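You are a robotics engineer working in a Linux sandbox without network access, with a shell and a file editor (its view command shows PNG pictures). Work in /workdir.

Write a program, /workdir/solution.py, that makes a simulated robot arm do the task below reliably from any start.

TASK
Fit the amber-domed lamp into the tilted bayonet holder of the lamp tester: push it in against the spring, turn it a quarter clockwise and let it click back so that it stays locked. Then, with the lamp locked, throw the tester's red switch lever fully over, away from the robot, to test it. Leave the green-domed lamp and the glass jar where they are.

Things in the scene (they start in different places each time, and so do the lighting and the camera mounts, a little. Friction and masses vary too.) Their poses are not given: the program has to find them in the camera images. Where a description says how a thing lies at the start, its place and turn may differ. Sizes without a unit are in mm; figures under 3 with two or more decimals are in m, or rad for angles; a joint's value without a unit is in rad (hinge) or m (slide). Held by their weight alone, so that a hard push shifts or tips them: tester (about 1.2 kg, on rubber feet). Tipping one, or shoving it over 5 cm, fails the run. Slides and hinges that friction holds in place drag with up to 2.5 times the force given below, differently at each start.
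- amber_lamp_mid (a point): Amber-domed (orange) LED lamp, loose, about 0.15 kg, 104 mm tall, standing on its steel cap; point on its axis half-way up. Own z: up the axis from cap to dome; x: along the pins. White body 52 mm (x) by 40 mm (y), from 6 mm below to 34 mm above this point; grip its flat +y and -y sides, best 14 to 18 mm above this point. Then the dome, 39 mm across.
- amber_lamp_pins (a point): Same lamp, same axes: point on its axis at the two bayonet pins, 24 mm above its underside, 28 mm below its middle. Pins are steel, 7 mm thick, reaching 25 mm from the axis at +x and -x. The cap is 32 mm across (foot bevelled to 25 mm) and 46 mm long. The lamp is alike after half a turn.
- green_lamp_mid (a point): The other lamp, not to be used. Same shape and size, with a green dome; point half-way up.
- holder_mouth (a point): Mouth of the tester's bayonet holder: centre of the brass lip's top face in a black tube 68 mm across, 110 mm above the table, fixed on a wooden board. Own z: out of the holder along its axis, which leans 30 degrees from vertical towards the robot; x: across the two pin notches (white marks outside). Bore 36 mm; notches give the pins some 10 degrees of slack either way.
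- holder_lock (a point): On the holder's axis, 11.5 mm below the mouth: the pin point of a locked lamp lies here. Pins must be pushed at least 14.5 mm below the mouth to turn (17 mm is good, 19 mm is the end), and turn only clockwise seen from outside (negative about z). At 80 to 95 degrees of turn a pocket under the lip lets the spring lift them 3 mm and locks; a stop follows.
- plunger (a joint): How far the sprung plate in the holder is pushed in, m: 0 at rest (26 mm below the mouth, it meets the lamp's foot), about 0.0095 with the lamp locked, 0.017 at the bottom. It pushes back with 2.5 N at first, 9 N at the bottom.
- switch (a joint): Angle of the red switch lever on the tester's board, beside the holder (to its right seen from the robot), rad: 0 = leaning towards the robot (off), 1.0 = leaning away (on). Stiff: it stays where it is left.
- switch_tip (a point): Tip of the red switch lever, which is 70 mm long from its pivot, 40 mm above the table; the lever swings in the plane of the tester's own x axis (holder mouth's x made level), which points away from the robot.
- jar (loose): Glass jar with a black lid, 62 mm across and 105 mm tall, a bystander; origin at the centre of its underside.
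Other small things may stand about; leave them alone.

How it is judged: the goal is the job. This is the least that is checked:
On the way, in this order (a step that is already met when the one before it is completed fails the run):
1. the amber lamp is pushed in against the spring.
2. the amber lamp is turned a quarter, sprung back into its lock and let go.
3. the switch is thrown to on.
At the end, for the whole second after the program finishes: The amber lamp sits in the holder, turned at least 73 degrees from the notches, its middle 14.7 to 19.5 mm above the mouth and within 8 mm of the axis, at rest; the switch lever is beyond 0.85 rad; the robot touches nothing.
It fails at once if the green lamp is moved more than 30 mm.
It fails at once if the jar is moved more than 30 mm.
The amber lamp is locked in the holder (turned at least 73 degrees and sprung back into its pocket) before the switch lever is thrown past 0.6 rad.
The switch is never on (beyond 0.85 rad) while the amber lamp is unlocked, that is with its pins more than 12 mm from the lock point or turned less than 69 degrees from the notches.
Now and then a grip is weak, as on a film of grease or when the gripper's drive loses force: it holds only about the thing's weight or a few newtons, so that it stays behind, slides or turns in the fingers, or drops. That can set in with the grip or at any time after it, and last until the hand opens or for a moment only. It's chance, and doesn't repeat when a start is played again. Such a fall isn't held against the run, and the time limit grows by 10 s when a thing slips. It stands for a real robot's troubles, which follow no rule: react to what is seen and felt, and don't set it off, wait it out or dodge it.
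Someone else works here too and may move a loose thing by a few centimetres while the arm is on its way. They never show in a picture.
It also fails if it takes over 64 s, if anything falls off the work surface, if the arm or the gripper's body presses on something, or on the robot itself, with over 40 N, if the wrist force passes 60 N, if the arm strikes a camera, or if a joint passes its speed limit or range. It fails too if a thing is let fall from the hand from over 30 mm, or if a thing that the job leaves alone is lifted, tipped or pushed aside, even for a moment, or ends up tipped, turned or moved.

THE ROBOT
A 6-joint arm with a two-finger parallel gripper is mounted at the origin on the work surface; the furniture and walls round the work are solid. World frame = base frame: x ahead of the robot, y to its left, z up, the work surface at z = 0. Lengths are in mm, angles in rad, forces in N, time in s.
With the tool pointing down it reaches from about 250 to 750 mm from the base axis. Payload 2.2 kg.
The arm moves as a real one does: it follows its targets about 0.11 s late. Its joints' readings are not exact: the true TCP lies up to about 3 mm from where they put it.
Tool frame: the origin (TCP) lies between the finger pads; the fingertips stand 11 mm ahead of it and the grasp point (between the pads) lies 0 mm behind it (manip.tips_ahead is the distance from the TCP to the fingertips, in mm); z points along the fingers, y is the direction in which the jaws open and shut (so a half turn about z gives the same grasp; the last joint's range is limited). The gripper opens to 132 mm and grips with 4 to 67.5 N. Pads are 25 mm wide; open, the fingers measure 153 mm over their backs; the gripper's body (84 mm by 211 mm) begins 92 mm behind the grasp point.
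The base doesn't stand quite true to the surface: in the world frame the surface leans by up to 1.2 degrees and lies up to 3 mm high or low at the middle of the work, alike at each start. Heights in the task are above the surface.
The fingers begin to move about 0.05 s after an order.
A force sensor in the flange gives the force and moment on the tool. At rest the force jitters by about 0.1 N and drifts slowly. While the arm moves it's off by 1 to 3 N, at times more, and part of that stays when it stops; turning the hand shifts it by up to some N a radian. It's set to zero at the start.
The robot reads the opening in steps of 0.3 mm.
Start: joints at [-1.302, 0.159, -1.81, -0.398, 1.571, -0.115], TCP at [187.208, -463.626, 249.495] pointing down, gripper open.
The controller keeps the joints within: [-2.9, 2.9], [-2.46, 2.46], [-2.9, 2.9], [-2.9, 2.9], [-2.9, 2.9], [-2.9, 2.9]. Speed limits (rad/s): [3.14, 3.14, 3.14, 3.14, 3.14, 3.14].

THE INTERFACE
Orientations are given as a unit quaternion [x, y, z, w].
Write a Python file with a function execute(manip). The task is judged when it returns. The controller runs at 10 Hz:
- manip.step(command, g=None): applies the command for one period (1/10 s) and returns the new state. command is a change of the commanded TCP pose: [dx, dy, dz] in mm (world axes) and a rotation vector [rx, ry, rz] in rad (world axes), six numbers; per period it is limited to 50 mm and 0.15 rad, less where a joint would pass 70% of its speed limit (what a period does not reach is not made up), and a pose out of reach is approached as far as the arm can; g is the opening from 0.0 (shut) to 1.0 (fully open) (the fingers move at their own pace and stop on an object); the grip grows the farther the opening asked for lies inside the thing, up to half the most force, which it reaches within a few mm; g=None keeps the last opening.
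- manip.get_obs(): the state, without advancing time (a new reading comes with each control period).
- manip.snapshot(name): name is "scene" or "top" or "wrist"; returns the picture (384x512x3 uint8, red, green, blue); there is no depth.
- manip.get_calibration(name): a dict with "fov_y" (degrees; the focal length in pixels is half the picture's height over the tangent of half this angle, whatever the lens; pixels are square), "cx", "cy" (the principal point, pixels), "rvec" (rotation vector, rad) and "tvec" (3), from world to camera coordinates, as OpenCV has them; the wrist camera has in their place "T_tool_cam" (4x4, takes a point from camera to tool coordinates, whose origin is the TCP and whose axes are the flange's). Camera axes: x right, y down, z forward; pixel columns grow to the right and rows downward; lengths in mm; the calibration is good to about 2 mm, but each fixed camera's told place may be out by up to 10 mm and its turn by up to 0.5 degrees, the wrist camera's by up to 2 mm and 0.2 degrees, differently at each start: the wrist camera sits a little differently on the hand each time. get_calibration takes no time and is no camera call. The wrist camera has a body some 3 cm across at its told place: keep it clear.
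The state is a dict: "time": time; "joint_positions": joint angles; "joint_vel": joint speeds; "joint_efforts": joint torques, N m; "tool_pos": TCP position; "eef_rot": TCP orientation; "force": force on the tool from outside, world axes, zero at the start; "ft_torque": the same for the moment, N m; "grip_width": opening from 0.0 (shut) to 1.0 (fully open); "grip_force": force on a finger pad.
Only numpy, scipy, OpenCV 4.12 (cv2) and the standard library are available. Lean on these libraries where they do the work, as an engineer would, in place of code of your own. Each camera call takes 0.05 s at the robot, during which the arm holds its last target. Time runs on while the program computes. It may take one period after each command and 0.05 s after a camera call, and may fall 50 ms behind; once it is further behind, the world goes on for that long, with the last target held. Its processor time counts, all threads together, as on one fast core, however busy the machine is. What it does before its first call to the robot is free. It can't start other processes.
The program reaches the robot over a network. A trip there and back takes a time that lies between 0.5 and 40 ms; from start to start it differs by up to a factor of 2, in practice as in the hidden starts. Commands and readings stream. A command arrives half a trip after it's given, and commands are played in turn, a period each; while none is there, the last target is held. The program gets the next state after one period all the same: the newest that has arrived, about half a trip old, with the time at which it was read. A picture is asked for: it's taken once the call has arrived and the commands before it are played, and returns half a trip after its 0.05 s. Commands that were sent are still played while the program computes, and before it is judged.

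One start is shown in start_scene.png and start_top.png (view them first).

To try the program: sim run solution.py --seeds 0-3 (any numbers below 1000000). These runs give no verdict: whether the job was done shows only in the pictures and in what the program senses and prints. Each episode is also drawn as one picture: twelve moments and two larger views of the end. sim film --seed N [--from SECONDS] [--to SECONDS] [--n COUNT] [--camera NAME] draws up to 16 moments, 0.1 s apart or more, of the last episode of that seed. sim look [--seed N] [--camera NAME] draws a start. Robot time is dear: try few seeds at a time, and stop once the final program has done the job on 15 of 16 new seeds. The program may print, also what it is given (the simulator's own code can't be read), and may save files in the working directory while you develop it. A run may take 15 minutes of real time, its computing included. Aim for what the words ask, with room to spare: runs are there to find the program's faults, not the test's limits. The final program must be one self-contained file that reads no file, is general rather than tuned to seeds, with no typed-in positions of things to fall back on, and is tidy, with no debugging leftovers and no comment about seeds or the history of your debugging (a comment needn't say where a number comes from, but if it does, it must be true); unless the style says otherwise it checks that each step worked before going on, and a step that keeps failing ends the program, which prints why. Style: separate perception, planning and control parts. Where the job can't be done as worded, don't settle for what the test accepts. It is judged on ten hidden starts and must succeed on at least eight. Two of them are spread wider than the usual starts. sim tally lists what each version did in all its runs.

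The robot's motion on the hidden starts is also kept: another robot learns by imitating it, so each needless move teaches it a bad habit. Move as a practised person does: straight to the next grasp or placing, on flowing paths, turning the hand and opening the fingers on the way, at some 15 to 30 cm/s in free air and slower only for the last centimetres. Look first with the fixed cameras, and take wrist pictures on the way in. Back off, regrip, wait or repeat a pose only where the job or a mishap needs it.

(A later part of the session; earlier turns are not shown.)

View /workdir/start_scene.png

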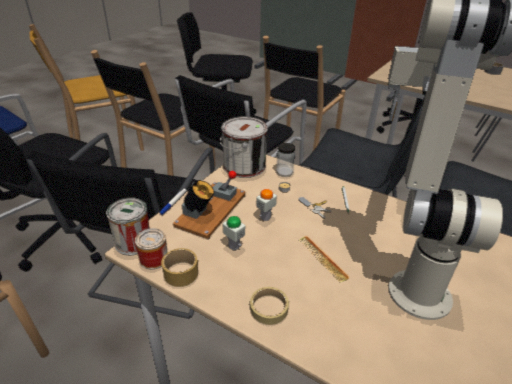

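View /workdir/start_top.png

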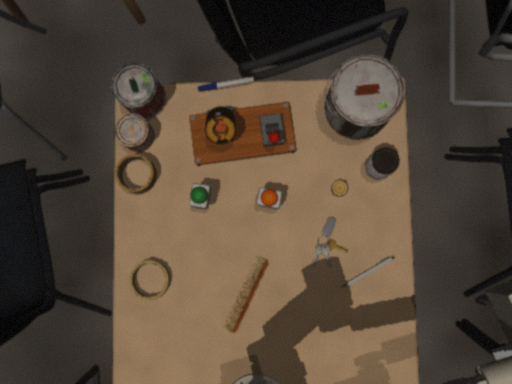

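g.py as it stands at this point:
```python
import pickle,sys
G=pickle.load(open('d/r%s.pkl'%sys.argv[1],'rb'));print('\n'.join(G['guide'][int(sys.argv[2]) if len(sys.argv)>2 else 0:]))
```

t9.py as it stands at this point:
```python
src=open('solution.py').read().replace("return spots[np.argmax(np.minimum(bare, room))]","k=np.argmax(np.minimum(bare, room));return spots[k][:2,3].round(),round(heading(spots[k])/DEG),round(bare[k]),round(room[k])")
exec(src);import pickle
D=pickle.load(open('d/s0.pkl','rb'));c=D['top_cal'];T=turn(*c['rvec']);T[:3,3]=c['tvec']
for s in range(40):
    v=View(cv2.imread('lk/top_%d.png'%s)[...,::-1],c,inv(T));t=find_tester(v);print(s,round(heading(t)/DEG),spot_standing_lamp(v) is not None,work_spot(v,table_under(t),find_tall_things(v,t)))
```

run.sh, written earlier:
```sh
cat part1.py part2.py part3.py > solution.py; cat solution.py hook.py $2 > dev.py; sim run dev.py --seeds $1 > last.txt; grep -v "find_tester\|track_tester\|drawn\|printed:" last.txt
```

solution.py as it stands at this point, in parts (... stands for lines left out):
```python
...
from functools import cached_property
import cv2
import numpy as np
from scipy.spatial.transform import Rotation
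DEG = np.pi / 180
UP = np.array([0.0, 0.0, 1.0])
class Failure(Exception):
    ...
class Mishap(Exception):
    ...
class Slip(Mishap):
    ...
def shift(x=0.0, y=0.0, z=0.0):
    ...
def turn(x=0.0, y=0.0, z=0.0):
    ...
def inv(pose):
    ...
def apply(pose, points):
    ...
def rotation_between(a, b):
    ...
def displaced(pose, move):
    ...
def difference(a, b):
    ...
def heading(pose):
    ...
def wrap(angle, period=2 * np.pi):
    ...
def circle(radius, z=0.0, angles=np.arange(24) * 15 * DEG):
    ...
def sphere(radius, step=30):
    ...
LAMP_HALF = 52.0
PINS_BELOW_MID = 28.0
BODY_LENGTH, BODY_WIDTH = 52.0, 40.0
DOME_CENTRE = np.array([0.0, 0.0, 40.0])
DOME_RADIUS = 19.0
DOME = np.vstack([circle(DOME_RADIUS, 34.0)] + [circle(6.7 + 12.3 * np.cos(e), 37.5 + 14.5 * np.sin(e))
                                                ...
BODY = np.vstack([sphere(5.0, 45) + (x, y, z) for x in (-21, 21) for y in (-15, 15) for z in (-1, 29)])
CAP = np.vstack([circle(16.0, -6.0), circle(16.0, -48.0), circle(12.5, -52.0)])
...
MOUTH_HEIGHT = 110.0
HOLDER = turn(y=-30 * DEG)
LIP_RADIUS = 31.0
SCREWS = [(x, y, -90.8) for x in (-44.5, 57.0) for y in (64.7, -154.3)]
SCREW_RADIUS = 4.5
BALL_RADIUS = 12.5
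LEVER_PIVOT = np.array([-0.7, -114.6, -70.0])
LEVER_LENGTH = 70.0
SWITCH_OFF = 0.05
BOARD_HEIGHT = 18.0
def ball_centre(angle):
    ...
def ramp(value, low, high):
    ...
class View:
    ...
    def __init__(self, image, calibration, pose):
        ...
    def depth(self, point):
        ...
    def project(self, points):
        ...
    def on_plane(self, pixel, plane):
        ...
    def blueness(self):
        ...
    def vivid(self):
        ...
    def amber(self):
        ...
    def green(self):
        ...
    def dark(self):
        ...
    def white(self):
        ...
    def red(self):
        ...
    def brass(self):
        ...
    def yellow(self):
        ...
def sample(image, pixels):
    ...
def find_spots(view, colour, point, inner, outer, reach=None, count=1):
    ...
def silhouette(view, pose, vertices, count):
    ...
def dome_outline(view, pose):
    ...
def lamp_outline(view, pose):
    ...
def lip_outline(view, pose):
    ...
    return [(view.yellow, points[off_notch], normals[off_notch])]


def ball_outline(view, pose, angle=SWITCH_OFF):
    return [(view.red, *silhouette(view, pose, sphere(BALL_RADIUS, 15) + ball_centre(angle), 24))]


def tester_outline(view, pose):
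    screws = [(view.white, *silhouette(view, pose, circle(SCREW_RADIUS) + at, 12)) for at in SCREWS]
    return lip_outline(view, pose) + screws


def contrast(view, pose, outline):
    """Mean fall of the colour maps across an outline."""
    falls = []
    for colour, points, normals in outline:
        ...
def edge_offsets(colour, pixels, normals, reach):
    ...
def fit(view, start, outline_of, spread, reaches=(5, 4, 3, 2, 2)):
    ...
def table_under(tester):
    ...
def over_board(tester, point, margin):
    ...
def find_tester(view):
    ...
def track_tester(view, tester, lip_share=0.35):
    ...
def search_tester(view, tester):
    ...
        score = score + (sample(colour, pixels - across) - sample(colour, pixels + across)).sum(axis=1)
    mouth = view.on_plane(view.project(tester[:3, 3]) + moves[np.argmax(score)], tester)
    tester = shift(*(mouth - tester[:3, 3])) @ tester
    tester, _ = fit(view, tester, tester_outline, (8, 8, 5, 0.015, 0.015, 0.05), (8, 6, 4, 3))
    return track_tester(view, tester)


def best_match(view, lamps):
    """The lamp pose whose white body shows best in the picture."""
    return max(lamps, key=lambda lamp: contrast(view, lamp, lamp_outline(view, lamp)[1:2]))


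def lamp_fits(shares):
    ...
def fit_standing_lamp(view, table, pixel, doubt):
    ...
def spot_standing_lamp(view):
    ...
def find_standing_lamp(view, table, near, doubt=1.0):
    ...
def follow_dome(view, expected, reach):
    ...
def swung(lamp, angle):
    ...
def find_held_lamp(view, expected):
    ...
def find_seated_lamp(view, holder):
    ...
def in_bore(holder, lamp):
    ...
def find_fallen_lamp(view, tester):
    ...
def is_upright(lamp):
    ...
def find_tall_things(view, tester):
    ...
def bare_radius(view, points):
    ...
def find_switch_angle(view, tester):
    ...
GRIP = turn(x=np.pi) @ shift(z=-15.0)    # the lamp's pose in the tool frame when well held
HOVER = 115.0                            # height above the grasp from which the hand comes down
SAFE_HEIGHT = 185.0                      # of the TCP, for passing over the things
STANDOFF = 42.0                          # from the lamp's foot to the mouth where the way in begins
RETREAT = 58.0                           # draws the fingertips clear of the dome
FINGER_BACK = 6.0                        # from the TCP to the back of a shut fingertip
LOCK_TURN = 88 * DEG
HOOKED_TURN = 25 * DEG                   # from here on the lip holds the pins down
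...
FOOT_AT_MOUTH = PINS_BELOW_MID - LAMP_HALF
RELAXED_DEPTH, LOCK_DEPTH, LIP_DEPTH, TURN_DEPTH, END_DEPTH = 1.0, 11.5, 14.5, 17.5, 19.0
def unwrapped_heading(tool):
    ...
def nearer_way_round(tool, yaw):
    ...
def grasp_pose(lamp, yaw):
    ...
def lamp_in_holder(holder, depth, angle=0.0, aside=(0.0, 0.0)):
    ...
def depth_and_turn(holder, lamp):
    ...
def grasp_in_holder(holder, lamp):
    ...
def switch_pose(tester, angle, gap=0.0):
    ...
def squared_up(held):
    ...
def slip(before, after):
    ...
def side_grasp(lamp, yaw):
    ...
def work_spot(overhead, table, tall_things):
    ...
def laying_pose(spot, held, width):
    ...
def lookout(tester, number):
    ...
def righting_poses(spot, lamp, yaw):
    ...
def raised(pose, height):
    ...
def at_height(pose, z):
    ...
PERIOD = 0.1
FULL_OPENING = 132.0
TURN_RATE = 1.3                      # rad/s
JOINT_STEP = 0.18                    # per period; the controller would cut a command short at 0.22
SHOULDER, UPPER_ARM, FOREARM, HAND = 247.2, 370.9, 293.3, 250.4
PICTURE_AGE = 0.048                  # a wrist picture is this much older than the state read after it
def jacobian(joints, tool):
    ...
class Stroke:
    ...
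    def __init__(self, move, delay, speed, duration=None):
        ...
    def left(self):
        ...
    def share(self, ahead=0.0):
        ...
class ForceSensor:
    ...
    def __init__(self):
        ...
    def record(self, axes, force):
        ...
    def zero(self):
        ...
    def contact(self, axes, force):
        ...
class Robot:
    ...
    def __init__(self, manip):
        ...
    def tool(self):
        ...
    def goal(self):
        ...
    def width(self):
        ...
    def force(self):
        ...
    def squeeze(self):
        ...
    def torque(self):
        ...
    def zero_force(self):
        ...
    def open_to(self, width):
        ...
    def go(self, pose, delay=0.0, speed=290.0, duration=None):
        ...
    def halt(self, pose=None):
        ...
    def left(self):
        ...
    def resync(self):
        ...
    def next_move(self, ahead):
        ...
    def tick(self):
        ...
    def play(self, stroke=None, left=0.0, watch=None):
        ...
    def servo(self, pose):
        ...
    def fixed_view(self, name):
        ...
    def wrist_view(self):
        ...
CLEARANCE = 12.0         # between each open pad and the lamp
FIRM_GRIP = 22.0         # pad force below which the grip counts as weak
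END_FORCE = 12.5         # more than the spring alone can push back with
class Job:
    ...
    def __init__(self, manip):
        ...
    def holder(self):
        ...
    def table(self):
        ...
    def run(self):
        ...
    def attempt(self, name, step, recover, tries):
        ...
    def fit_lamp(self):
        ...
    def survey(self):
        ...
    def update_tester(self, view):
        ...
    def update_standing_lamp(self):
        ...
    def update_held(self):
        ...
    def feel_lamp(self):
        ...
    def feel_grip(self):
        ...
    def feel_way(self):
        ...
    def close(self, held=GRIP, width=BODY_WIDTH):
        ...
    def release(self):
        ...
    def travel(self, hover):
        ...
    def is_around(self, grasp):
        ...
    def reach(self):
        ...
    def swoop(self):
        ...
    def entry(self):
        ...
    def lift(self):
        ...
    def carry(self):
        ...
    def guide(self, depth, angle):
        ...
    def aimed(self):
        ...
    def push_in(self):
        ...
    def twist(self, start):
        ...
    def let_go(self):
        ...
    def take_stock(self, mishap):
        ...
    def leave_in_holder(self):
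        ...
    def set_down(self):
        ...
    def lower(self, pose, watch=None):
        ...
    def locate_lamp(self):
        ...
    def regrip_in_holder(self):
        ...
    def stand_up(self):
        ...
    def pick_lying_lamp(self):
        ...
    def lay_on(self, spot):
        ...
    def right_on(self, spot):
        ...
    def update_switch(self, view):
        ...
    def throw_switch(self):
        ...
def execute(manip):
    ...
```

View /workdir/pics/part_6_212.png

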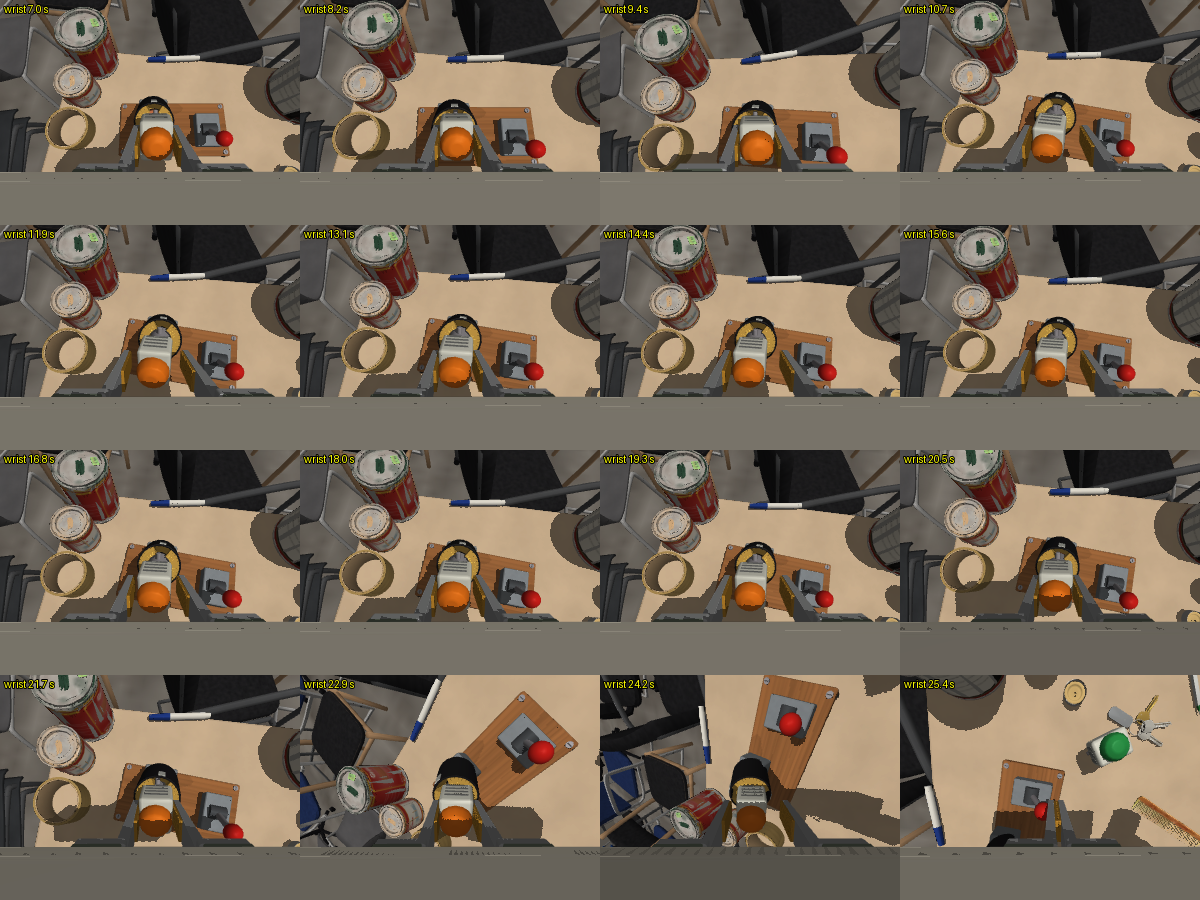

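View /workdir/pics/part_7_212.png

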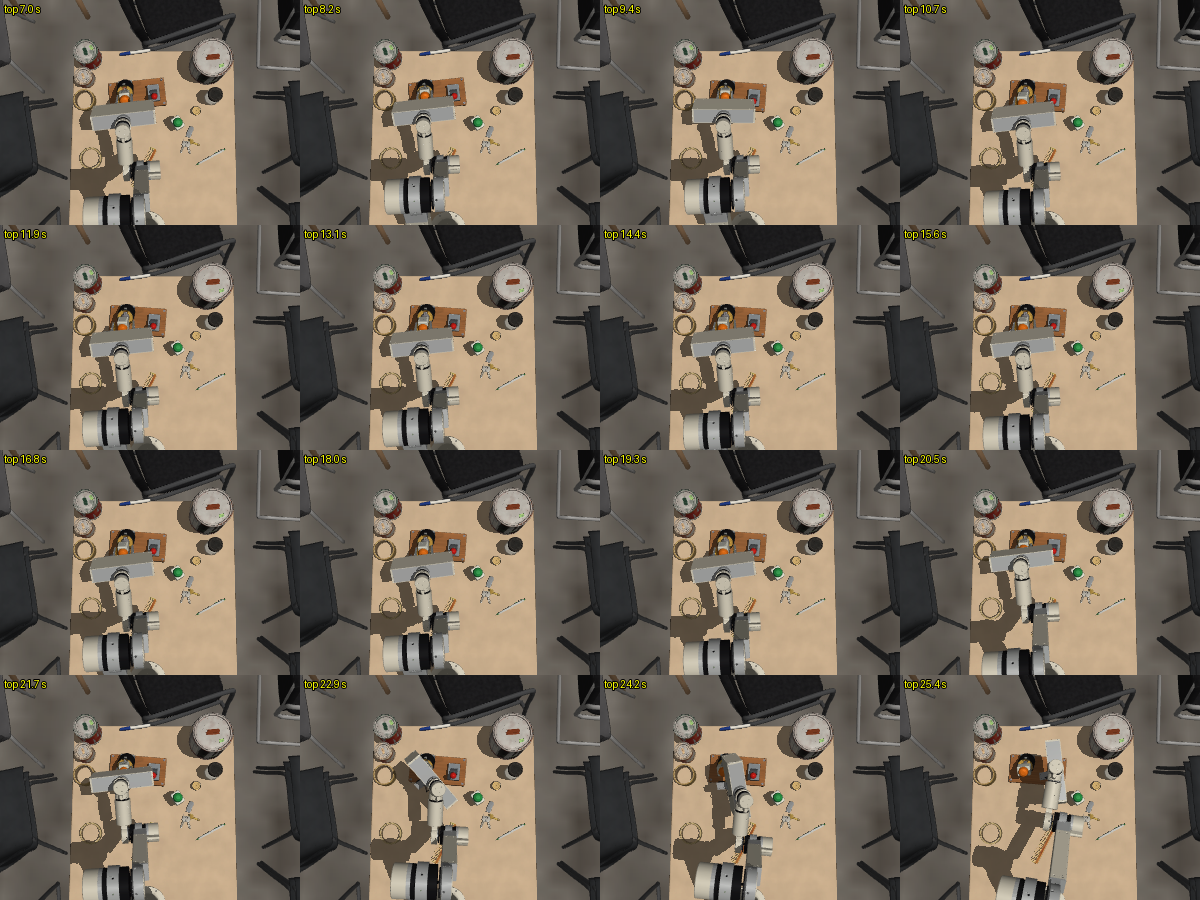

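```bash
cd /workdir && cat > tamper.py <<'X'
_ts=Job.take_stock
def _stock(s,m):
    _T['n']+=1
    if _T['n']>2: raise Failure('dev stop')
    return _ts(s,m)
_T={'n':0}
Job.take_stock=_stock
X
bash run.sh 212 tamper.py >/dev/null; cat last.txt; python3 g.py 29
```

```text
seed 212: ran (15.17 s, 0.05 s of it while the program computed)
  peaks (forces smoothed over 0.04 s; joint_speed as a share of its limit): {'wrist_N': 20.92, 'joint_speed': 0.52}
  printed:
    0.1 find_tester [556.2  93.  110. ] [6.7 0.  0. ] (19 ms)
    2.1 track_tester [550.6  97.6 111.4] [ 6.9 -0.7 -0. ] (7 ms)
    2.1 find_standing_lamp None (11 ms)
    2.5 track_tester [550.9  97.3 111.6] [ 6.9 -0.7 -0.1] (4 ms)
    2.5 find_standing_lamp [443.6  76.5  52.1] [146.3   0.6  -0.4] (15 ms)
    3.0 track_tester None (3 ms)
    3.0 track_tester [550.4  95.  109. ] [ 6.5  0.1 -1.1] (7 ms)
    3.0 find_standing_lamp [441.1  72.1  51. ] [139.4   0.7   0.8] (16 ms)
    4.2 find_held_lamp [-1.   1.3 -0.9] [-0.  -0.5 -0. ] (19 ms)
    6.1 find_held_lamp [-1.   1.4 -0.6] [ 0.  -0.4  0. ] (19 ms)
    6.1 track_tester [549.9  92.5 109.4] [ 6.3  0.2 -1.1] (4 ms)
    8.2 find_held_lamp [-1.5  1.3 -0.8] [ 0.1  0.3 -0. ] (19 ms)
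    depth_error 0.6 t 9.9 cmd 18.1 88 is 17.4 xy [4.6 0.3] aside [-0.5  2.3] F [-0.3  3.3  8.3] tz -0.08 w 39.8 gf 33.6
    10.3 find_seated_lamp [ 2.7 -0.1 17. ] [-87.7  -0.4  -0.4] (15 ms)
    10.3 track_tester [552.4  94.6 111.1] [ 6.5  0.2 -1.1] (7 ms)
    10.3 find_switch_angle 0.12000000000000002 (15 ms)
    13.9 track_tester [552.7  94.1 111.3] [ 6.8  0.2 -1.2] (7 ms)
    13.9 find_switch_angle 1.0000000000000002 (15 ms)
    The lamp is locked and the switch is on.
    log r29
seed 212 drawn, picture: /workdir/pics/film_59_212.png
1 run
t 6.7 cmd -24.5 0 is -29.8 xy [ 0.1 -0.7] aside [0. 0.] F [ 0.4 -0.  -0.4] tz -0.01 w 39.8 gf 33.6
t 6.8 cmd -20.0 0 is -26.7 xy [ 0.7 -0.7] aside [0. 0.] F [0.4 0.2 0.6] tz -0.01 w 39.8 gf 33.6
t 6.9 cmd -15.5 0 is -22.2 xy [ 0.7 -0.8] aside [0. 0.] F [0.2 0.4 0.3] tz 0.00 w 39.8 gf 33.6
t 7.0 cmd -11.0 0 is -17.5 xy [ 0.5 -0.7] aside [0. 0.] F [1.3 0.9 0.6] tz -0.00 w 39.8 gf 33.6
t 7.1 cmd -6.5 0 is -13.0 xy [ 0.6 -0.7] aside [0. 0.] F [-0.1 -0.5  0.1] tz -0.00 w 39.8 gf 33.6
t 7.2 cmd -2.0 0 is -8.5 xy [ 0.6 -0.8] aside [0. 0.] F [1.3 0.6 0.1] tz -0.01 w 39.8 gf 33.6
t 7.3 cmd 2.5 0 is -4.0 xy [ 0.7 -0.8] aside [0. 0.] F [1.4 0.9 0.2] tz -0.01 w 39.8 gf 33.6
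t 7.4 cmd 7.0 0 is 0.5 xy [ 0.7 -0.8] aside [0. 0.] F [0.9 2.  1.1] tz -0.00 w 39.8 gf 33.6
t 7.5 cmd 11.5 0 is 4.8 xy [ 0.9 -0.9] aside [0. 0.] F [0.  1.2 3.5] tz 0.00 w 39.8 gf 33.6
t 7.6 cmd 16.0 0 is 9.1 xy [ 1.  -0.9] aside [0. 0.] F [-0.   1.8  5.4] tz 0.01 w 39.8 gf 33.6
t 7.7 cmd 17.8 0 is 13.4 xy [ 1.1 -0.9] aside [0. 0.] F [-0.8  1.6  8.4] tz -0.01 w 39.8 gf 33.5
t 7.8 cmd 19.3 0 is 16.2 xy [ 1.1 -0.9] aside [0. 0.] F [-1.1  2.   9.5] tz -0.00 w 39.8 gf 33.5
t 7.9 cmd 20.8 0 is 17.8 xy [ 1.2 -0.9] aside [0. 0.] F [-0.8  2.6  9.6] tz -0.00 w 39.8 gf 33.5
t 8.0 cmd 22.3 0 is 19.0 xy [ 1.5 -0.9] aside [-0.1  0. ] F [-4.   2.  20.8] tz 0.01 w 39.8 gf 33.5
t 8.3 cmd 18.1 1 is 19.6 xy [ 1.8 -1. ] aside [-0.1  0. ] F [-2.8  1.6 19.1] tz 0.01 w 39.8 gf 33.5
t 8.4 cmd 18.1 4 is 18.7 xy [ 2.6 -0.9] aside [-0.3  0.2] F [-4.3  4.6  8.1] tz 0.03 w 39.8 gf 33.5
t 8.5 cmd 18.1 8 is 17.9 xy [ 2.9 -0.6] aside [-0.4  0.4] F [-4.3  4.7  7.5] tz 0.06 w 39.8 gf 33.5
t 8.6 cmd 18.1 15 is 17.6 xy [ 3.4 -0.6] aside [-0.4  0.5] F [-2.1  4.2  7.8] tz 0.06 w 39.8 gf 33.5
t 8.7 cmd 18.1 22 is 17.4 xy [ 3.5 -0.4] aside [-0.4  0.8] F [-3.1  5.2  7.5] tz 0.04 w 39.8 gf 33.5
t 8.8 cmd 18.1 30 is 17.4 xy [ 3.6 -0.2] aside [-0.4  1. ] F [-2.7  4.3  6.7] tz 0.01 w 39.8 gf 33.5
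t 8.9 cmd 18.1 37 is 17.4 xy [ 3.6 -0.2] aside [-0.5  1.3] F [-3.3  6.1  7.3] tz 0.04 w 39.8 gf 33.5
t 9.0 cmd 18.1 45 is 17.4 xy [ 3.8 -0. ] aside [-0.5  1.4] F [-1.5  3.2  8.2] tz 0.03 w 39.8 gf 33.5
t 9.1 cmd 18.1 52 is 17.3 xy [3.9 0.1] aside [-0.5  1.6] F [-0.9  4.8  7.6] tz 0.01 w 39.8 gf 33.5
t 9.2 cmd 18.1 60 is 17.3 xy [4.  0.2] aside [-0.5  1.8] F [-1.7  4.8  5.8] tz 0.00 w 39.8 gf 33.6
t 9.3 cmd 18.1 67 is 17.3 xy [4.1 0.3] aside [-0.5  1.8] F [-1.3  2.9  8.4] tz -0.02 w 39.8 gf 33.6
t 9.4 cmd 18.1 74 is 17.3 xy [4.3 0.3] aside [-0.5  1.9] F [-0.8  3.6  9.1] tz -0.02 w 39.8 gf 33.6
t 9.5 cmd 18.1 81 is 17.3 xy [4.5 0.3] aside [-0.5  1.9] F [-1.2  2.7  8.8] tz -0.03 w 39.8 gf 33.6
t 9.6 cmd 18.1 85 is 17.3 xy [4.6 0.3] aside [-0.5  2.2] F [-0.7  5.5  8. ] tz -0.05 w 39.8 gf 33.6
t 9.7 cmd 18.1 87 is 17.4 xy [4.6 0.3] aside [-0.5  2.3] F [0.4 4.1 9.3] tz -0.06 w 39.8 gf 33.6
t 9.8 cmd 18.1 88 is 17.4 xy [4.6 0.3] aside [-0.5  2.3] F [-0.1  2.6  7.9] tz -0.06 w 39.8 gf 33.6
t 9.9 cmd 18.1 88 is 17.4 xy [4.6 0.3] aside [-0.5  2.3] F [-0.3  3.3  8.3] tz -0.08 w 39.8 gf 33.6
```

```bash
cd /workdir && cat > grease.py <<'X'
_T={'t0':None,'n':0}
_f=Job.twist
def _ph(s,*a):
    if _T['t0'] is None: _T['t0']=s.robot.state['time']
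    return _f(s,*a)
Job.twist=_ph
def _tamper(o,g):
    if _T['t0'] is None or o['time']>_T['t0']+0.15: return g
    return 40.1/132
Robot.squeeze=property(lambda s: 33.0 if _T['t0'] and s.state['time']<_T['t0']+0.6 else s.state['grip_force'])
_ts=Job.take_stock
def _stock(s,m):
    _T['n']+=1
    if _T['n']>2: raise Failure('dev stop')
    return _ts(s,m)
Job.take_stock=_stock
X
bash run.sh 212 grease.py >/dev/null; cat last.txt; python3 g.py 30 | tail -n +12 | head -30; cat show.py
python3 - <<'X'
import pickle,re,glob,numpy as np
for k in range(0,31):
    try: L=pickle.load(open(f'd/r{k}.pkl','rb'))
    except Exception as e: continue
    rows=[]
    for s in L.get('guide',[]):
        m=re.search(r'cmd (\S+) (\S+) is.*F \[(.*?)\] tz (\S+) w \S+ gf (\S+)',s)
        a=float(m[2]); 
        if 0.5<a<32: rows.append((a,float(m[3].split()[2]),float(m[4])))
    print(k,' '.join('%d:%.1f/%.2f'%r for r in rows[:7]))
X
```

```text
seed 212: ran (40.54 s, 0.91 s of it while the program computed)
  peaks (forces smoothed over 0.04 s; joint_speed as a share of its limit): {'wrist_N': 19.84, 'joint_speed': 0.62}
  printed:
    0.1 find_tester [556.2  93.  110. ] [6.7 0.  0. ] (18 ms)
    2.1 track_tester [550.6  97.6 111.4] [ 6.9 -0.7 -0. ] (3 ms)
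    2.1 find_standing_lamp None (17 ms)
    2.5 track_tester [551.   97.4 111.6] [ 6.9 -0.7 -0.1] (7 ms)
    2.5 find_standing_lamp [443.4  76.3  52.1] [147.6   0.6  -0.4] (15 ms)
    3.1 track_tester None (7 ms)
    3.1 track_tester [550.3  94.8 109.5] [ 6.5  0.1 -1.2] (8 ms)
    3.1 find_standing_lamp [441.2  71.9  51.4] [139.5   0.8   0.9] (16 ms)
    4.4 find_held_lamp [-1.3  1.3 -1.1] [-0.  -0.4 -0. ] (19 ms)
    6.3 find_held_lamp [-1.5  1.3 -0.8] [ 0.1  0.  -0. ] (22 ms)
    6.3 track_tester [549.9  92.5 109.6] [ 6.4  0.2 -1.2] (10 ms)
    8.4 find_held_lamp [-1.6  1.3 -1. ] [ 0.1  0.2 -0. ] (19 ms)
    depth_error 0.6 t 10.1 cmd 18.1 88 is 19.4 xy [ 1.9 -0.5] aside [-0.2  0. ] F [0.2 0.4 0. ] tz -0.07 w 38.9 gf 33.7
    10.5 find_seated_lamp None (7 ms)
    10.5 s, fitting the lamp: the lamp does not show in the holder
    10.8 track_tester [552.2  94.8 111.2] [ 6.6  0.2 -1.2] (7 ms)
    10.8 find_seated_lamp None (7 ms)
    12.8 track_tester [550.1  92.7 111.1] [ 6.5  0.2 -1.3] (6 ms)
    12.8 find_seated_lamp None (27 ms)
    12.8 find_fallen_lamp [314.5 124.   17.7] [50.7  1.  82.6] (287 ms)
    14.4 find_fallen_lamp [315.8 125.9  17.7] [50.7  1.  82.9] (281 ms)
    27.7 track_tester [548.1  89.9 109.6] [ 6.   0.1 -1.3] (7 ms)
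    27.7 find_standing_lamp [344.9  98.1  51.2] [179.3   0.    1.3] (14 ms)
    28.6 track_tester None (7 ms)
    28.6 track_tester None (4 ms)
    28.6 find_standing_lamp [345.9  98.4  50.7] [ 2.3  0.  -1.3] (15 ms)
    29.9 find_held_lamp [-1.2  1.  -1. ] [0.3 1.  0. ] (26 ms)
    31.5 find_held_lamp [-0.8  1.  -0.4] [0.1 0.5 0. ] (23 ms)
    31.5 track_tester [550.4  92.9 110.2] [ 6.2  0.1 -1.3] (7 ms)
    33.6 find_held_lamp [-0.9  0.9 -0.8] [0.1 0.6 0. ] (26 ms)
    depth_error 0.7 t 35.3 cmd 18.2 88 is 19.0 xy [0.9 0.1] aside [0. 0.] F [1.  1.5 9.6] tz -0.07 w 39.8 gf 33.6
    35.7 find_seated_lamp [ 1.1  0.2 17.5] [-87.1   0.3   0.1] (18 ms)
    35.7 track_tester [551.9  94.9 112. ] [ 6.4  0.1 -1.3] (7 ms)
    35.7 find_switch_angle 0.14000000000000004 (15 ms)
    39.2 track_tester [551.6  94.6 112.2] [ 6.5  0.1 -1.4] (7 ms)
    39.2 find_switch_angle 1.0000000000000002 (19 ms)
    The lamp is locked and the switch is on.
    log r30
seed 212 drawn, picture: /workdir/pics/film_60_212.png
1 run
t 8.0 cmd 19.3 0 is 16.2 xy [ 1.  -0.9] aside [0. 0.] F [-0.8  0.5  8.3] tz -0.00 w 39.8 gf 33.6
t 8.1 cmd 20.8 0 is 17.8 xy [ 1.1 -0.9] aside [0. 0.] F [-0.8  0.8  9.6] tz -0.00 w 39.8 gf 33.6
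t 8.2 cmd 22.3 0 is 19.0 xy [ 1.4 -1. ] aside [-0.1  0. ] F [-3.8  0.7 18.8] tz 0.02 w 39.8 gf 33.6
t 8.5 cmd 18.1 1 is 19.6 xy [ 2. -1.] aside [-0.2  0. ] F [-3.5  1.  19.2] tz 0.01 w 39.8 gf 33.0
t 8.6 cmd 18.1 4 is 19.8 xy [ 1.8 -1.1] aside [-0.2  0. ] F [ 0.2 -1.   1.6] tz 0.01 w 40.1 gf 33.0
t 8.7 cmd 18.1 8 is 19.9 xy [ 1.6 -1. ] aside [-0.2  0. ] F [-1.7 -0.9 -0.4] tz -0.01 w 38.9 gf 33.0
t 8.8 cmd 18.1 15 is 19.8 xy [ 1.8 -0.9] aside [-0.2  0. ] F [ 0.3  0.  -1.5] tz 0.01 w 38.9 gf 33.0
t 8.9 cmd 18.1 22 is 19.8 xy [ 1.8 -0.7] aside [-0.2  0. ] F [-0.3  0.8 -0.6] tz -0.01 w 38.9 gf 33.0
t 9.0 cmd 18.1 30 is 19.8 xy [ 1.9 -0.6] aside [-0.2  0. ] F [ 0.9 -1.7  0.2] tz 0.00 w 38.9 gf 33.6
t 9.1 cmd 18.1 37 is 19.8 xy [ 2.  -0.6] aside [-0.2  0. ] F [ 1.3  0.5 -0.4] tz -0.02 w 38.9 gf 33.6
t 9.2 cmd 18.1 45 is 19.8 xy [ 2.1 -0.5] aside [-0.2  0. ] F [ 0.5  0.5 -2.2] tz -0.04 w 38.9 gf 33.6
t 9.3 cmd 18.1 52 is 19.8 xy [ 2.2 -0.5] aside [-0.2  0. ] F [ 0.6 -1.1  0.4] tz -0.03 w 38.9 gf 33.6
t 9.4 cmd 18.1 60 is 19.7 xy [ 2.3 -0.5] aside [-0.2  0. ] F [ 0.6 -0.1  1.1] tz -0.04 w 38.9 gf 33.6
t 9.5 cmd 18.1 67 is 19.5 xy [ 2.5 -0.5] aside [-0.2  0. ] F [ 0.7 -1.2  0.8] tz -0.04 w 38.9 gf 33.6
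t 9.6 cmd 18.1 74 is 19.5 xy [ 2.7 -0.5] aside [-0.2  0. ] F [ 1.   1.9 -0.1] tz -0.06 w 38.9 gf 33.7
t 9.7 cmd 18.1 81 is 19.4 xy [ 2.7 -0.5] aside [-0.2  0. ] F [1.6 0.5 1.7] tz -0.07 w 38.9 gf 33.7
t 9.8 cmd 18.1 85 is 19.5 xy [ 2.3 -0.5] aside [-0.2  0. ] F [ 0.2 -0.8 -0.4] tz -0.07 w 38.9 gf 33.7
t 9.9 cmd 18.1 87 is 19.5 xy [ 2.3 -0.4] aside [-0.2  0. ] F [0.  0.6 0.3] tz -0.07 w 38.9 gf 33.7
t 10.0 cmd 18.1 88 is 19.5 xy [ 2.3 -0.4] aside [-0.2  0. ] F [-0.1  0.5 -0.6] tz -0.07 w 38.9 gf 33.7
t 10.1 cmd 18.1 88 is 19.4 xy [ 1.9 -0.5] aside [-0.2  0. ] F [0.2 0.4 0. ] tz -0.07 w 38.9 gf 33.7
t 32.1 cmd -24.5 -0 is -29.7 xy [ 0.3 -2.2] aside [0. 0.] F [ 0.3 -0.5  1. ] tz -0.00 w 39.8 gf 33.6
t 32.2 cmd -20.0 -0 is -26.7 xy [ 0.9 -2.2] aside [0. 0.] F [ 0.6 -0.1 -0.1] tz 0.00 w 39.8 gf 33.6
t 32.3 cmd -15.5 -0 is -22.1 xy [ 0.8 -1.7] aside [0. 0.] F [ 0.5 -0.4  0.4] tz -0.00 w 39.8 gf 33.6
t 32.4 cmd -11.0 -0 is -17.5 xy [ 0.6 -1.1] aside [0. 0.] F [ 0.1 -0.3 -0.2] tz -0.01 w 39.8 gf 33.6
t 32.5 cmd -6.5 -0 is -12.9 xy [ 0.5 -0.8] aside [0. 0.] F [-0.4  0.2 -0.1] tz 0.01 w 39.8 gf 33.6
t 32.6 cmd -2.0 -0 is -8.5 xy [ 0.6 -0.6] aside [0. 0.] F [-0.6 -0.8  0.3] tz 0.02 w 39.8 gf 33.6
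t 32.7 cmd 2.5 -0 is -4.0 xy [ 0.5 -0.5] aside [0. 0.] F [-0.5 -0.5  0. ] tz 0.01 w 39.8 gf 33.6
t 32.8 cmd 7.0 -0 is 0.5 xy [ 0.6 -0.4] aside [0. 0.] F [0.1 0.6 0.1] tz -0.02 w 39.8 gf 33.6
t 32.9 cmd 11.5 -0 is 4.8 xy [ 0.8 -0.4] aside [0. 0.] F [-0.9  0.9  4.1] tz -0.02 w 39.8 gf 33.6
t 33.0 cmd 16.0 -0 is 9.1 xy [ 1.  -0.4] aside [0. 0.] F [-1.1  0.6  5.8] tz -0.01 w 39.8 gf 33.6
import sys,pickle
src=open('solution.py').read() if len(sys.argv)>2 and sys.argv[2]=='s' else open('part1.py').read()+open('part2.py').read()
exec(src)
exec('def draw'+open('t1.py').read().split('def draw')[1].split('def fixed')[0])
G=pickle.load(open('d/r%s.pkl'%sys.argv[1],'rb'));pics={}
for name,n,im,c,pose,a,k,out,t in G['calls']:
    v,items=pics.setdefault((t,n),(View(im,c,pose),[]))
    if 'tester' in name: items.append((out,tester_outline))
    elif 'lamp' in name: items.append((out,lamp_outline))
    elif out is not None: items.append((a[0],lambda v,p,o=out:ball_outline(v,p,o)))
I=[]
for (t,n),(v,items) in pics.items():
    im=cv2.resize(draw(v,items)[:900,168:1368],(660,495),interpolation=cv2.INTER_AREA);cv2.putText(im,'%.1f'%t,(5,25),0,.8,(0,255,255),2);I.append(im)
if len(sys.argv)>3: I=I[int(sys.argv[3]):]
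I=I[:12]
while len(I)%3:I.append(I[0]*0)
cv2.imwrite('m.png',np.vstack([np.hstack(I[i:i+3]) for i in range(0,len(I),3)]))
0 
1 
2 
3 1:8.1/0.04 4:8.1/0.07 8:7.9/0.07 15:8.6/0.06 22:7.0/0.05 30:7.1/0.03
4 1:8.6/0.01 4:8.9/-0.01 8:8.6/-0.01 15:7.7/-0.01 22:8.1/-0.01 30:8.4/0.00
5 1:7.9/0.16 4:9.1/0.13 8:7.9/0.13 15:7.7/0.15 22:8.0/0.12 30:7.4/0.13
6 1:7.2/-0.03 4:7.8/-0.02 8:7.2/-0.03 15:7.2/-0.01 22:6.7/-0.02 30:6.2/-0.02
7 1:10.2/0.32 4:8.6/0.34 8:8.3/0.32 15:8.5/0.32 22:7.5/0.32 30:7.7/0.29
8 1:14.3/0.01 4:9.4/0.02 8:9.1/0.03 15:9.6/0.04 22:8.8/0.04 30:8.4/0.02
9 1:13.8/-0.16 4:8.2/-0.11 8:8.8/-0.09 15:8.4/-0.09 22:7.7/-0.09 30:8.1/-0.06
10 1:16.4/0.03 4:7.8/0.06 8:8.3/0.05 15:9.2/0.06 22:8.6/0.07 30:7.6/0.04
11 1:18.6/0.10 4:8.6/0.12 8:8.1/0.13 15:9.4/0.14 22:9.7/0.13 30:8.8/0.12
12 1:16.2/-0.01 4:8.1/0.01 8:8.6/0.02 15:9.0/0.02 22:8.1/0.03 30:8.1/0.01
13 1:12.7/-0.06 4:9.6/-0.08 8:9.7/-0.05 15:9.9/-0.04 22:9.4/-0.05 30:8.2/-0.06
14 1:18.1/-0.06 4:8.7/-0.06 8:8.6/-0.05 15:9.3/-0.04 22:9.8/-0.01 30:7.7/-0.03
15 1:10.2/-0.08 4:9.5/-0.05 8:9.6/-0.06 15:9.5/-0.06 22:10.2/-0.06 30:9.6/-0.03
16 1:16.1/0.12 4:9.0/0.17 8:8.1/0.18 15:10.4/0.21 22:11.4/0.19 30:7.6/0.16
17 1:16.3/-0.04 4:9.4/-0.04 8:9.7/-0.00 15:9.9/-0.02 22:8.4/-0.02 30:7.4/-0.02
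18 1:19.5/0.02 4:13.2/0.03 8:8.7/0.05 15:8.2/0.06 22:7.8/0.06 30:8.7/0.04
19 1:14.0/0.02 4:-0.1/0.04 8:0.8/0.04 15:0.9/0.04 22:1.5/0.02 30:0.0/0.02
20 1:16.4/0.02 4:10.0/0.05 8:10.1/0.05 15:11.2/0.04 22:10.8/-0.01 30:9.6/-0.01
21 1:16.2/-0.04 4:12.5/0.03 8:9.1/0.04 15:8.7/0.04 22:9.0/0.03 30:9.0/0.03
22 1:18.1/0.18 4:12.8/0.23 8:13.1/0.25 15:9.4/0.22 22:11.5/0.21 30:12.9/0.15
23 1:15.5/-0.05 4:8.8/-0.03 8:8.8/-0.01 15:9.2/-0.02 22:8.4/-0.03 30:8.0/-0.07
24 1:17.7/-0.15 4:12.5/-0.12 8:9.8/-0.11 15:10.5/-0.10 22:9.4/-0.12 30:8.7/-0.11
25 1:12.8/-0.17 4:8.5/-0.15 8:9.3/-0.14 15:9.1/-0.12 22:9.4/-0.11 30:8.0/-0.09
26 1:9.0/-0.04 4:8.1/0.00 8:8.5/-0.00 15:9.2/-0.00 22:7.9/-0.03 30:7.1/-0.02
27 1:16.1/0.12 4:9.0/0.15 8:10.4/0.22 15:8.8/0.24 22:7.6/0.25 30:6.9/0.26
28 1:11.6/-0.34 4:7.8/-0.30 8:8.6/-0.29 15:9.7/-0.25 22:8.3/-0.27 30:9.7/-0.18
29 1:19.1/0.01 4:8.1/0.03 8:7.5/0.06 15:7.8/0.06 22:7.5/0.04 30:6.7/0.01
30 1:19.2/0.01 4:1.6/0.01 8:-0.4/-0.01 15:-1.5/0.01 22:-0.6/-0.01 30:0.2/0.00 1:20.7/-0.01
```

```bash
cd /workdir && cp solution.py v21.py && python3 - <<'X'
import re
def sub(f,a,b):
    s=open(f).read(); assert s.count(a)==1,(f,a); open(f,'w').write(s.replace(a,b))
sub('part1.py','''def tester_outline(view, pose):
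    screws = [(view.white, *silhouette(view, pose, circle(SCREW_RADIUS) + at, 12)) for at in SCREWS]
    return lip_outline(view, pose) + screws
''','''def screws_outline(view, pose):
    return [(view.white, *silhouette(view, pose, circle(SCREW_RADIUS) + at, 12)) for at in SCREWS]


def tester_outline(view, pose):
    return lip_outline(view, pose) + screws_outline(view, pose)
''')
sub('part1.py','''def best_match(view, lamps):''','''def retrace_tester(view, tester):
    """The same for a tester that the lamp may have turned and pushed, with its lip perhaps hidden."""
    tracked = track_tester(view, tester, lip_share=0.0)
    if tracked is not None:
        return tracked
    moves = np.mgrid[-16:17, -16:17].reshape(2, -1).T
    guesses = []
    for yaw in np.arange(-24, 25, 1.5) * DEG:
        guess = tester @ turn(z=yaw)
        score = 0.0
        for colour, points, normals in tester_outline(view, guess):
            pixels, across = view.project(apply(guess, points[::2])) + moves[:, None], 2 * normals[::2]
            score = score + (sample(colour, pixels - across) - sample(colour, pixels + across)).mean(axis=1)
        mouth = view.on_plane(view.project(guess[:3, 3]) + moves[np.argmax(score)], guess)
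        guesses.append((score.max(), shift(*(mouth - guess[:3, 3])) @ guess))
    return track_tester(view, max(guesses, key=lambda scored: scored[0])[1], lip_share=0.0)


def best_match(view, lamps):''')
sub('part1.py','''def screws_outline(view, pose):
    return [(view.white, *silhouette(view, pose, circle(SCREW_RADIUS) + at, 12)) for at in SCREWS]


def tester_outline(view, pose):
    return lip_outline(view, pose) + screws_outline(view, pose)
''','''def tester_outline(view, pose):
    screws = [(view.white, *silhouette(view, pose, circle(SCREW_RADIUS) + at, 12)) for at in SCREWS]
    return lip_outline(view, pose) + screws
''')
X
cat part1.py part2.py part3.py > solution.py
cat > t9.py <<'X'
import pickle,time
exec(open('solution.py').read())
rng=np.random.default_rng(0)
for k in list(range(10,31)):
    G=pickle.load(open(f'd/r{k}.pkl','rb'))
    seen={}
    for name,n,im,c,pose,a,kw,out,t in G['calls']:
        seen.setdefault(t,{})[name]=(im,c,pose,a,out)
    for t,d in seen.items():
        if ('find_seated_lamp' in d or 'find_switch_angle' in d) and 'track_tester' in d and d['track_tester'][4] is not None:
            im,c,pose,a,true=d['track_tester']; v=View(im,c,pose); res=[]
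            for i in range(8):
                g=true@shift(*rng.uniform(-7,7,2),0)@turn(z=rng.uniform(-18,18)*DEG)
                t0=time.process_time(); o=retrace_tester(v,g); dt=time.process_time()-t0
                res.append('None' if o is None else '%.1f/%.1f'%(np.linalg.norm(o[:3,3]-true[:3,3]),slip(o,true)[1]/DEG))
            print(k,'%.1f'%t,'seat' if 'find_seated_lamp' in d else '','sw' if 'find_switch_angle' in d else '',np.round(fit(v,true,tester_outline,(1,1,1,0,0,0),(2,))[1],1),*res,'%.0fms'%(dt*1000))
X
python3 t9.py
```

```text
10 10.6 seat sw [0.6 0.  0.8 0.  1. ] 0.1/0.0 0.1/0.0 0.1/0.2 0.1/0.0 0.1/0.1 0.4/0.3 0.0/0.0 0.1/0.1 57ms
10 14.4  sw [0.  0.  1.  0.  0.9] 0.5/0.1 1.4/0.5 0.7/0.3 1.4/0.6 1.6/0.6 0.8/0.2 1.4/0.6 0.5/0.1 54ms
11 10.6 seat sw [0.6 0.  0.7 0.  0.8] 0.0/0.0 0.8/0.2 0.2/0.1 0.6/0.1 0.4/0.1 0.4/0.1 0.2/0.1 0.4/0.1 53ms
11 14.3  sw [0. 0. 1. 0. 1.] 0.7/0.1 0.4/0.1 0.3/0.1 0.2/0.0 0.7/0.2 1.0/0.4 0.9/0.4 0.5/0.1 54ms
12 10.1 seat sw [0.6 0.2 0.7 0.  0.8] 0.4/0.0 0.1/0.1 1.2/0.4 1.4/0.4 0.1/0.1 0.4/0.0 1.1/0.4 0.1/0.1 53ms
12 13.7  sw [0. 0. 1. 0. 1.] 0.5/0.2 0.4/0.1 0.4/0.0 2.8/1.1 0.5/0.1 0.3/0.2 0.3/0.2 1.4/0.6 53ms
13 9.9 seat sw [0.6 0.2 0.7 0.  0.8] 0.2/0.0 0.2/0.0 0.1/0.0 0.2/0.0 0.1/0.1 0.2/0.0 0.1/0.1 0.2/0.1 54ms
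13 13.6  sw [0. 0. 1. 0. 1.] 0.5/0.2 2.1/0.6 0.7/0.0 0.9/0.2 0.6/0.3 0.7/0.1 1.5/0.4 0.8/0.3 5ms
14 10.8 seat sw [0.6 0.2 0.7 0.  0.8] 0.1/0.1 0.0/0.1 0.1/0.1 0.1/0.1 0.2/0.0 0.2/0.0 0.0/0.1 0.0/0.1 54ms
14 14.5  sw [0. 0. 1. 0. 1.] 0.9/0.2 0.5/0.1 0.1/0.0 2.0/0.9 0.3/0.0 0.3/0.0 2.1/0.9 1.7/0.8 51ms
15 13.0 seat sw [0.6 0.2 0.6 0.  0.6] 0.1/0.1 0.7/0.5 0.1/0.1 0.1/0.1 1.0/0.1 0.1/0.1 0.1/0.1 0.4/0.5 51ms
15 16.7  sw [0.  0.  1.  0.  0.9] 2.1/1.0 0.6/0.2 0.6/0.4 1.1/0.7 2.1/0.6 0.6/0.2 1.9/0.5 2.2/0.6 51ms
16 9.8 seat  [0.8 0.  0.  1.  0.8] 0.1/0.3 0.1/0.3 0.1/0.0 0.3/0.1 0.2/0.0 0.2/0.1 0.1/0.0 0.1/0.3 52ms
16 14.8 seat sw [0.6 0.2 0.7 0.  0.8] 0.2/0.1 0.1/0.2 0.6/0.3 0.3/0.1 None 0.1/0.2 0.4/0.1 0.1/0.0 52ms
16 18.7  sw [0.  0.  0.9 0.  0.9] 0.2/0.4 0.1/0.3 2.0/0.6 0.2/0.0 0.3/0.4 1.1/0.4 0.5/0.4 2.1/0.6 52ms
17 8.8 seat  [0.5 0.6 0.8 0.  0.6] 0.0/0.0 0.1/0.1 0.0/0.1 0.1/0.1 0.0/0.1 0.1/0.1 0.1/0.0 0.0/0.0 52ms
17 10.4 seat  [1. 1. 1. 1. 1.] 0.1/0.1 0.1/0.1 0.1/0.2 0.1/0.1 0.1/0.2 0.1/0.2 0.1/0.1 0.2/0.0 53ms
17 33.3 seat sw [0.6 0.2 0.8 0.  0.8] 0.3/0.1 0.3/0.0 0.2/0.1 0.1/0.1 0.2/0.0 0.8/0.5 0.2/0.0 0.2/0.0 52ms
17 36.9  sw [0.  0.  0.8 0.  1. ] 1.1/0.7 1.0/0.3 1.2/0.4 0.3/0.1 0.9/0.1 1.4/0.4 0.4/0.2 2.5/1.2 5ms
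18 14.5 seat sw [0.6 0.  0.8 0.  1. ] 0.0/0.0 0.4/0.1 0.1/0.0 0.2/0.1 0.2/0.1 0.2/0.1 0.2/0.1 0.2/0.1 52ms
18 18.3  sw [0. 0. 1. 0. 1.] 1.4/0.6 2.0/0.7 0.4/0.1 0.8/0.4 1.6/0.6 1.4/0.6 0.6/0.2 0.8/0.4 54ms
19 10.8 seat  [0.8 0.1 0.9 1.  1. ] 0.1/0.2 0.1/0.1 0.1/0.1 0.2/0.1 0.0/0.1 0.2/0.3 0.1/0.1 0.1/0.1 53ms
19 16.2 seat  [1.  0.1 0.7 0.  1. ] 0.2/0.1 0.1/0.0 0.1/0.0 0.2/0.1 0.1/0.0 0.2/0.1 0.1/0.1 0.3/0.6 5ms
19 18.3 seat  [1. 1. 1. 1. 1.] 0.1/0.1 0.2/0.2 0.1/0.1 0.2/0.1 0.3/0.2 0.2/0.1 0.1/0.1 0.2/0.1 53ms
19 28.3 seat  [0.6 1.  1.  0.8 0.1] 0.3/0.2 0.2/0.1 0.1/0.1 0.0/0.1 0.5/0.3 0.6/0.4 0.5/0.1 0.1/0.2 54ms
19 30.6 seat  [1. 1. 1. 1. 1.] 0.1/0.1 0.1/0.3 0.1/0.1 0.2/0.1 0.1/0.1 0.1/0.1 0.1/0.1 0.2/0.1 54ms
19 39.6 seat  [1. 1. 1. 1. 1.] 0.1/0.1 0.1/0.1 0.2/0.1 0.2/0.1 0.1/0.1 0.2/0.1 0.1/0.1 0.2/0.1 55ms
19 48.5 seat  [1. 1. 1. 1. 1.] 0.1/0.0 0.1/0.0 0.0/0.0 0.2/0.2 0.1/0.0 0.0/0.0 0.0/0.0 0.0/0.1 5ms
19 57.1 seat  [1. 1. 1. 1. 1.] 0.0/0.1 0.1/0.1 0.0/0.0 0.1/0.1 0.0/0.0 0.2/0.0 0.2/0.1 0.1/0.1 54ms
20 6.1 seat  [1.  0.3 1.  1.  1. ] 0.3/0.1 0.4/0.0 0.2/0.0 0.4/0.0 0.3/0.1 0.4/0.0 0.3/0.0 0.3/0.0 55ms
20 7.2 seat  [1. 1. 1. 1. 1.] 0.2/0.1 0.2/0.0 0.1/0.0 0.2/0.1 0.2/0.1 0.2/0.2 0.2/0.1 0.2/0.0 54ms
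20 29.5 seat sw [0.6 0.2 0.7 0.  0.9] 0.2/0.1 0.4/0.0 0.2/0.0 0.1/0.1 0.1/0.1 0.1/0.1 0.2/0.0 0.2/0.1 54ms
20 33.2  sw [0. 0. 1. 0. 1.] 0.6/0.1 1.3/0.5 1.4/0.5 0.1/0.0 2.0/0.6 0.2/0.1 2.2/0.7 0.8/0.3 54ms
21 6.0 seat  [1. 0. 1. 1. 1.] 0.0/0.0 0.1/0.3 0.0/0.1 0.0/0.1 0.0/0.0 0.0/0.1 0.0/0.0 0.0/0.0 54ms
21 7.2 seat  [1. 1. 1. 1. 1.] 0.1/0.2 0.3/0.2 0.0/0.1 0.0/0.1 0.1/0.1 0.1/0.1 0.0/0.1 0.0/0.1 55ms
21 18.2 seat  [1. 1. 1. 1. 1.] 0.1/0.0 0.0/0.1 0.2/0.1 0.1/0.0 0.1/0.0 0.0/0.0 0.1/0.0 0.1/0.0 54ms
21 27.8 seat  [1. 1. 1. 1. 1.] 0.3/0.2 0.1/0.0 0.1/0.0 0.1/0.2 0.3/0.1 0.1/0.0 0.2/0.3 0.1/0.0 55ms
21 49.8 seat sw [0.6 0.  0.7 0.  0.9] 0.3/0.0 0.3/0.1 0.7/0.5 0.5/0.5 0.8/0.5 0.6/0.5 0.6/0.5 0.5/0.4 55ms
21 53.6  sw [0. 0. 1. 0. 1.] 0.3/0.1 1.5/0.5 0.3/0.1 1.9/0.7 1.3/0.5 1.1/0.5 2.2/0.9 1.2/0.5 57ms
22 6.6 seat  [1.  0.6 1.  1.  1. ] 0.3/0.1 0.2/0.1 0.3/0.1 0.3/0.1 0.2/0.1 0.2/0.1 0.2/0.1 0.8/0.2 6ms
22 7.8 seat  [1. 1. 1. 1. 1.] 0.1/0.1 0.1/0.0 0.1/0.0 0.1/0.0 0.1/0.0 0.1/0.1 0.1/0.0 0.2/0.1 58ms
22 30.4 seat sw [0.6 0.2 0.8 0.  0.9] 0.1/0.1 0.2/0.0 0.1/0.3 0.1/0.1 0.2/0.0 0.1/0.0 0.0/0.1 0.0/0.1 57ms
22 34.1  sw [0. 0. 1. 0. 1.] 1.8/0.7 1.3/0.5 1.7/0.7 0.3/0.1 1.3/0.5 0.8/0.4 1.4/0.6 0.8/0.3 55ms
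23 5.5 seat  [1.  1.  1.  1.  0.9] 0.6/0.0 0.8/0.1 0.6/0.0 0.6/0.0 0.6/0.0 0.6/0.0 0.6/0.0 0.6/0.0 56ms
23 6.5 seat  [1. 1. 1. 1. 1.] 0.1/0.0 0.1/0.0 0.1/0.0 0.1/0.2 0.1/0.0 0.1/0.0 0.1/0.0 0.2/0.0 59ms
23 32.0 seat sw [0.6 0.1 0.8 0.  1. ] 0.2/0.1 0.3/0.2 0.1/0.0 0.3/0.3 0.4/0.3 0.0/0.1 0.5/0.2 0.6/0.2 59ms
23 35.9  sw [0. 0. 1. 0. 1.] 0.6/0.5 0.5/0.3 1.0/0.3 0.0/0.0 0.9/0.3 0.4/0.4 1.5/0.4 1.3/0.7 60ms
24 4.3 seat  [0.4 0.6 0.7 0.  0. ] 0.1/0.3 0.1/0.0 0.3/0.1 0.2/0.0 0.5/0.0 0.1/0.0 0.2/0.3 0.2/0.4 56ms
24 6.8 seat  [1. 1. 1. 1. 1.] 0.1/0.0 0.5/0.1 0.1/0.0 0.1/0.1 0.1/0.0 0.1/0.0 0.1/0.0 0.1/0.0 60ms
24 7.7 seat  [1. 1. 1. 1. 1.] 0.1/0.0 0.1/0.0 0.0/0.0 0.1/0.0 0.1/0.1 0.1/0.0 0.1/0.1 0.1/0.0 56ms
24 21.7 seat  [1. 1. 1. 1. 1.] 0.0/0.0 0.0/0.0 0.1/0.1 0.0/0.0 0.1/0.0 0.0/0.1 0.1/0.0 0.0/0.1 58ms
24 44.5 seat sw [0.6 0.2 0.7 0.  0.6] 0.4/0.2 0.1/0.0 0.0/0.1 0.1/0.0 0.1/0.1 0.2/0.0 0.1/0.0 0.1/0.0 60ms
24 48.5  sw [0.  0.  0.9 0.  1. ] 0.9/0.3 0.4/0.1 1.2/0.5 0.5/0.2 1.0/0.2 0.5/0.1 1.9/0.8 0.8/0.3 59ms
25 6.8 seat  [1. 1. 1. 1. 1.] 0.2/0.0 0.0/0.2 0.2/0.1 0.2/0.1 0.2/0.1 0.4/0.1 0.2/0.1 0.2/0.1 58ms
25 30.8 seat sw [0.6 0.2 0.7 0.  0.9] 0.5/0.2 0.4/0.2 0.4/0.2 0.4/0.2 0.4/0.0 0.5/0.1 0.5/0.3 0.5/0.0 58ms
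25 34.7  sw [0. 0. 1. 0. 1.] 0.1/0.1 0.3/0.0 0.6/0.1 0.9/0.2 0.4/0.3 2.0/0.5 1.2/0.3 0.8/0.4 56ms
26 11.1 seat sw [0.6 0.2 0.8 0.  0.8] 0.1/0.0 0.0/0.0 0.2/0.1 0.1/0.1 0.1/0.1 0.0/0.0 0.0/0.0 0.8/0.2 5ms
26 15.0  sw [0. 0. 1. 0. 1.] 0.1/0.1 1.1/0.6 1.5/0.5 0.2/0.0 0.8/0.5 2.1/0.6 0.2/0.2 0.1/0.2 53ms
27 9.2 seat  [0.8 0.1 1.  1.  1. ] 0.2/0.2 0.1/0.0 0.1/0.0 0.4/0.1 0.0/0.1 0.1/0.0 0.3/0.1 0.1/0.0 53ms
27 17.7  sw [0.  0.1 1.  0.2 0.8] 0.4/0.0 0.6/0.1 0.6/0.0 0.6/0.1 0.5/0.2 0.7/0.1 0.4/0.0 0.6/0.2 59ms
28 10.4 seat  [0.6 0.  0.7 0.  0.8] 0.1/0.1 0.4/0.1 0.6/0.1 0.5/0.2 0.3/0.0 0.4/0.1 0.5/0.1 0.4/0.1 56ms
28 12.9 seat sw [0.7 0.1 0.7 0.  1. ] 0.5/0.1 1.2/0.4 0.6/0.1 0.4/0.1 0.3/0.0 0.3/0.3 0.3/0.0 0.1/0.1 57ms
28 16.6  sw [0.  0.  0.9 0.  1. ] 1.2/0.6 0.9/0.5 1.5/0.7 0.4/0.3 1.2/0.5 2.2/0.9 1.5/0.7 1.4/0.7 56ms
29 10.3 seat sw [0.6 0.2 0.6 0.  0.8] 1.0/0.2 0.4/0.1 1.1/0.1 1.0/0.2 1.1/0.1 1.2/0.1 0.9/0.2 1.0/0.2 56ms
29 13.9  sw [0. 0. 1. 0. 1.] 1.6/0.5 0.3/0.0 0.4/0.1 0.6/0.2 1.8/0.6 0.2/0.0 1.8/0.6 1.0/0.4 52ms
30 10.8 seat  [0.9 0.2 0.7 0.  1. ] 0.2/0.1 0.2/0.1 0.2/0.0 0.2/0.0 0.1/0.5 0.5/0.1 0.2/0.0 0.2/0.0 53ms
30 12.8 seat  [1. 1. 1. 1. 1.] 0.0/0.0 0.1/0.1 0.0/0.0 0.0/0.0 0.0/0.0 0.0/0.0 0.0/0.0 0.0/0.0 53ms
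30 35.7 seat sw [0.6 0.2 0.9 0.  1. ] 0.7/0.2 0.4/0.1 0.5/0.1 0.8/0.2 0.5/0.1 0.7/0.2 0.5/0.1 0.8/0.3 56ms
30 39.2  sw [0. 0. 1. 0. 1.] 0.9/0.3 0.1/0.0 0.6/0.3 0.3/0.1 0.2/0.0 0.5/0.3 0.1/0.0 0.8/0.4 52ms
```

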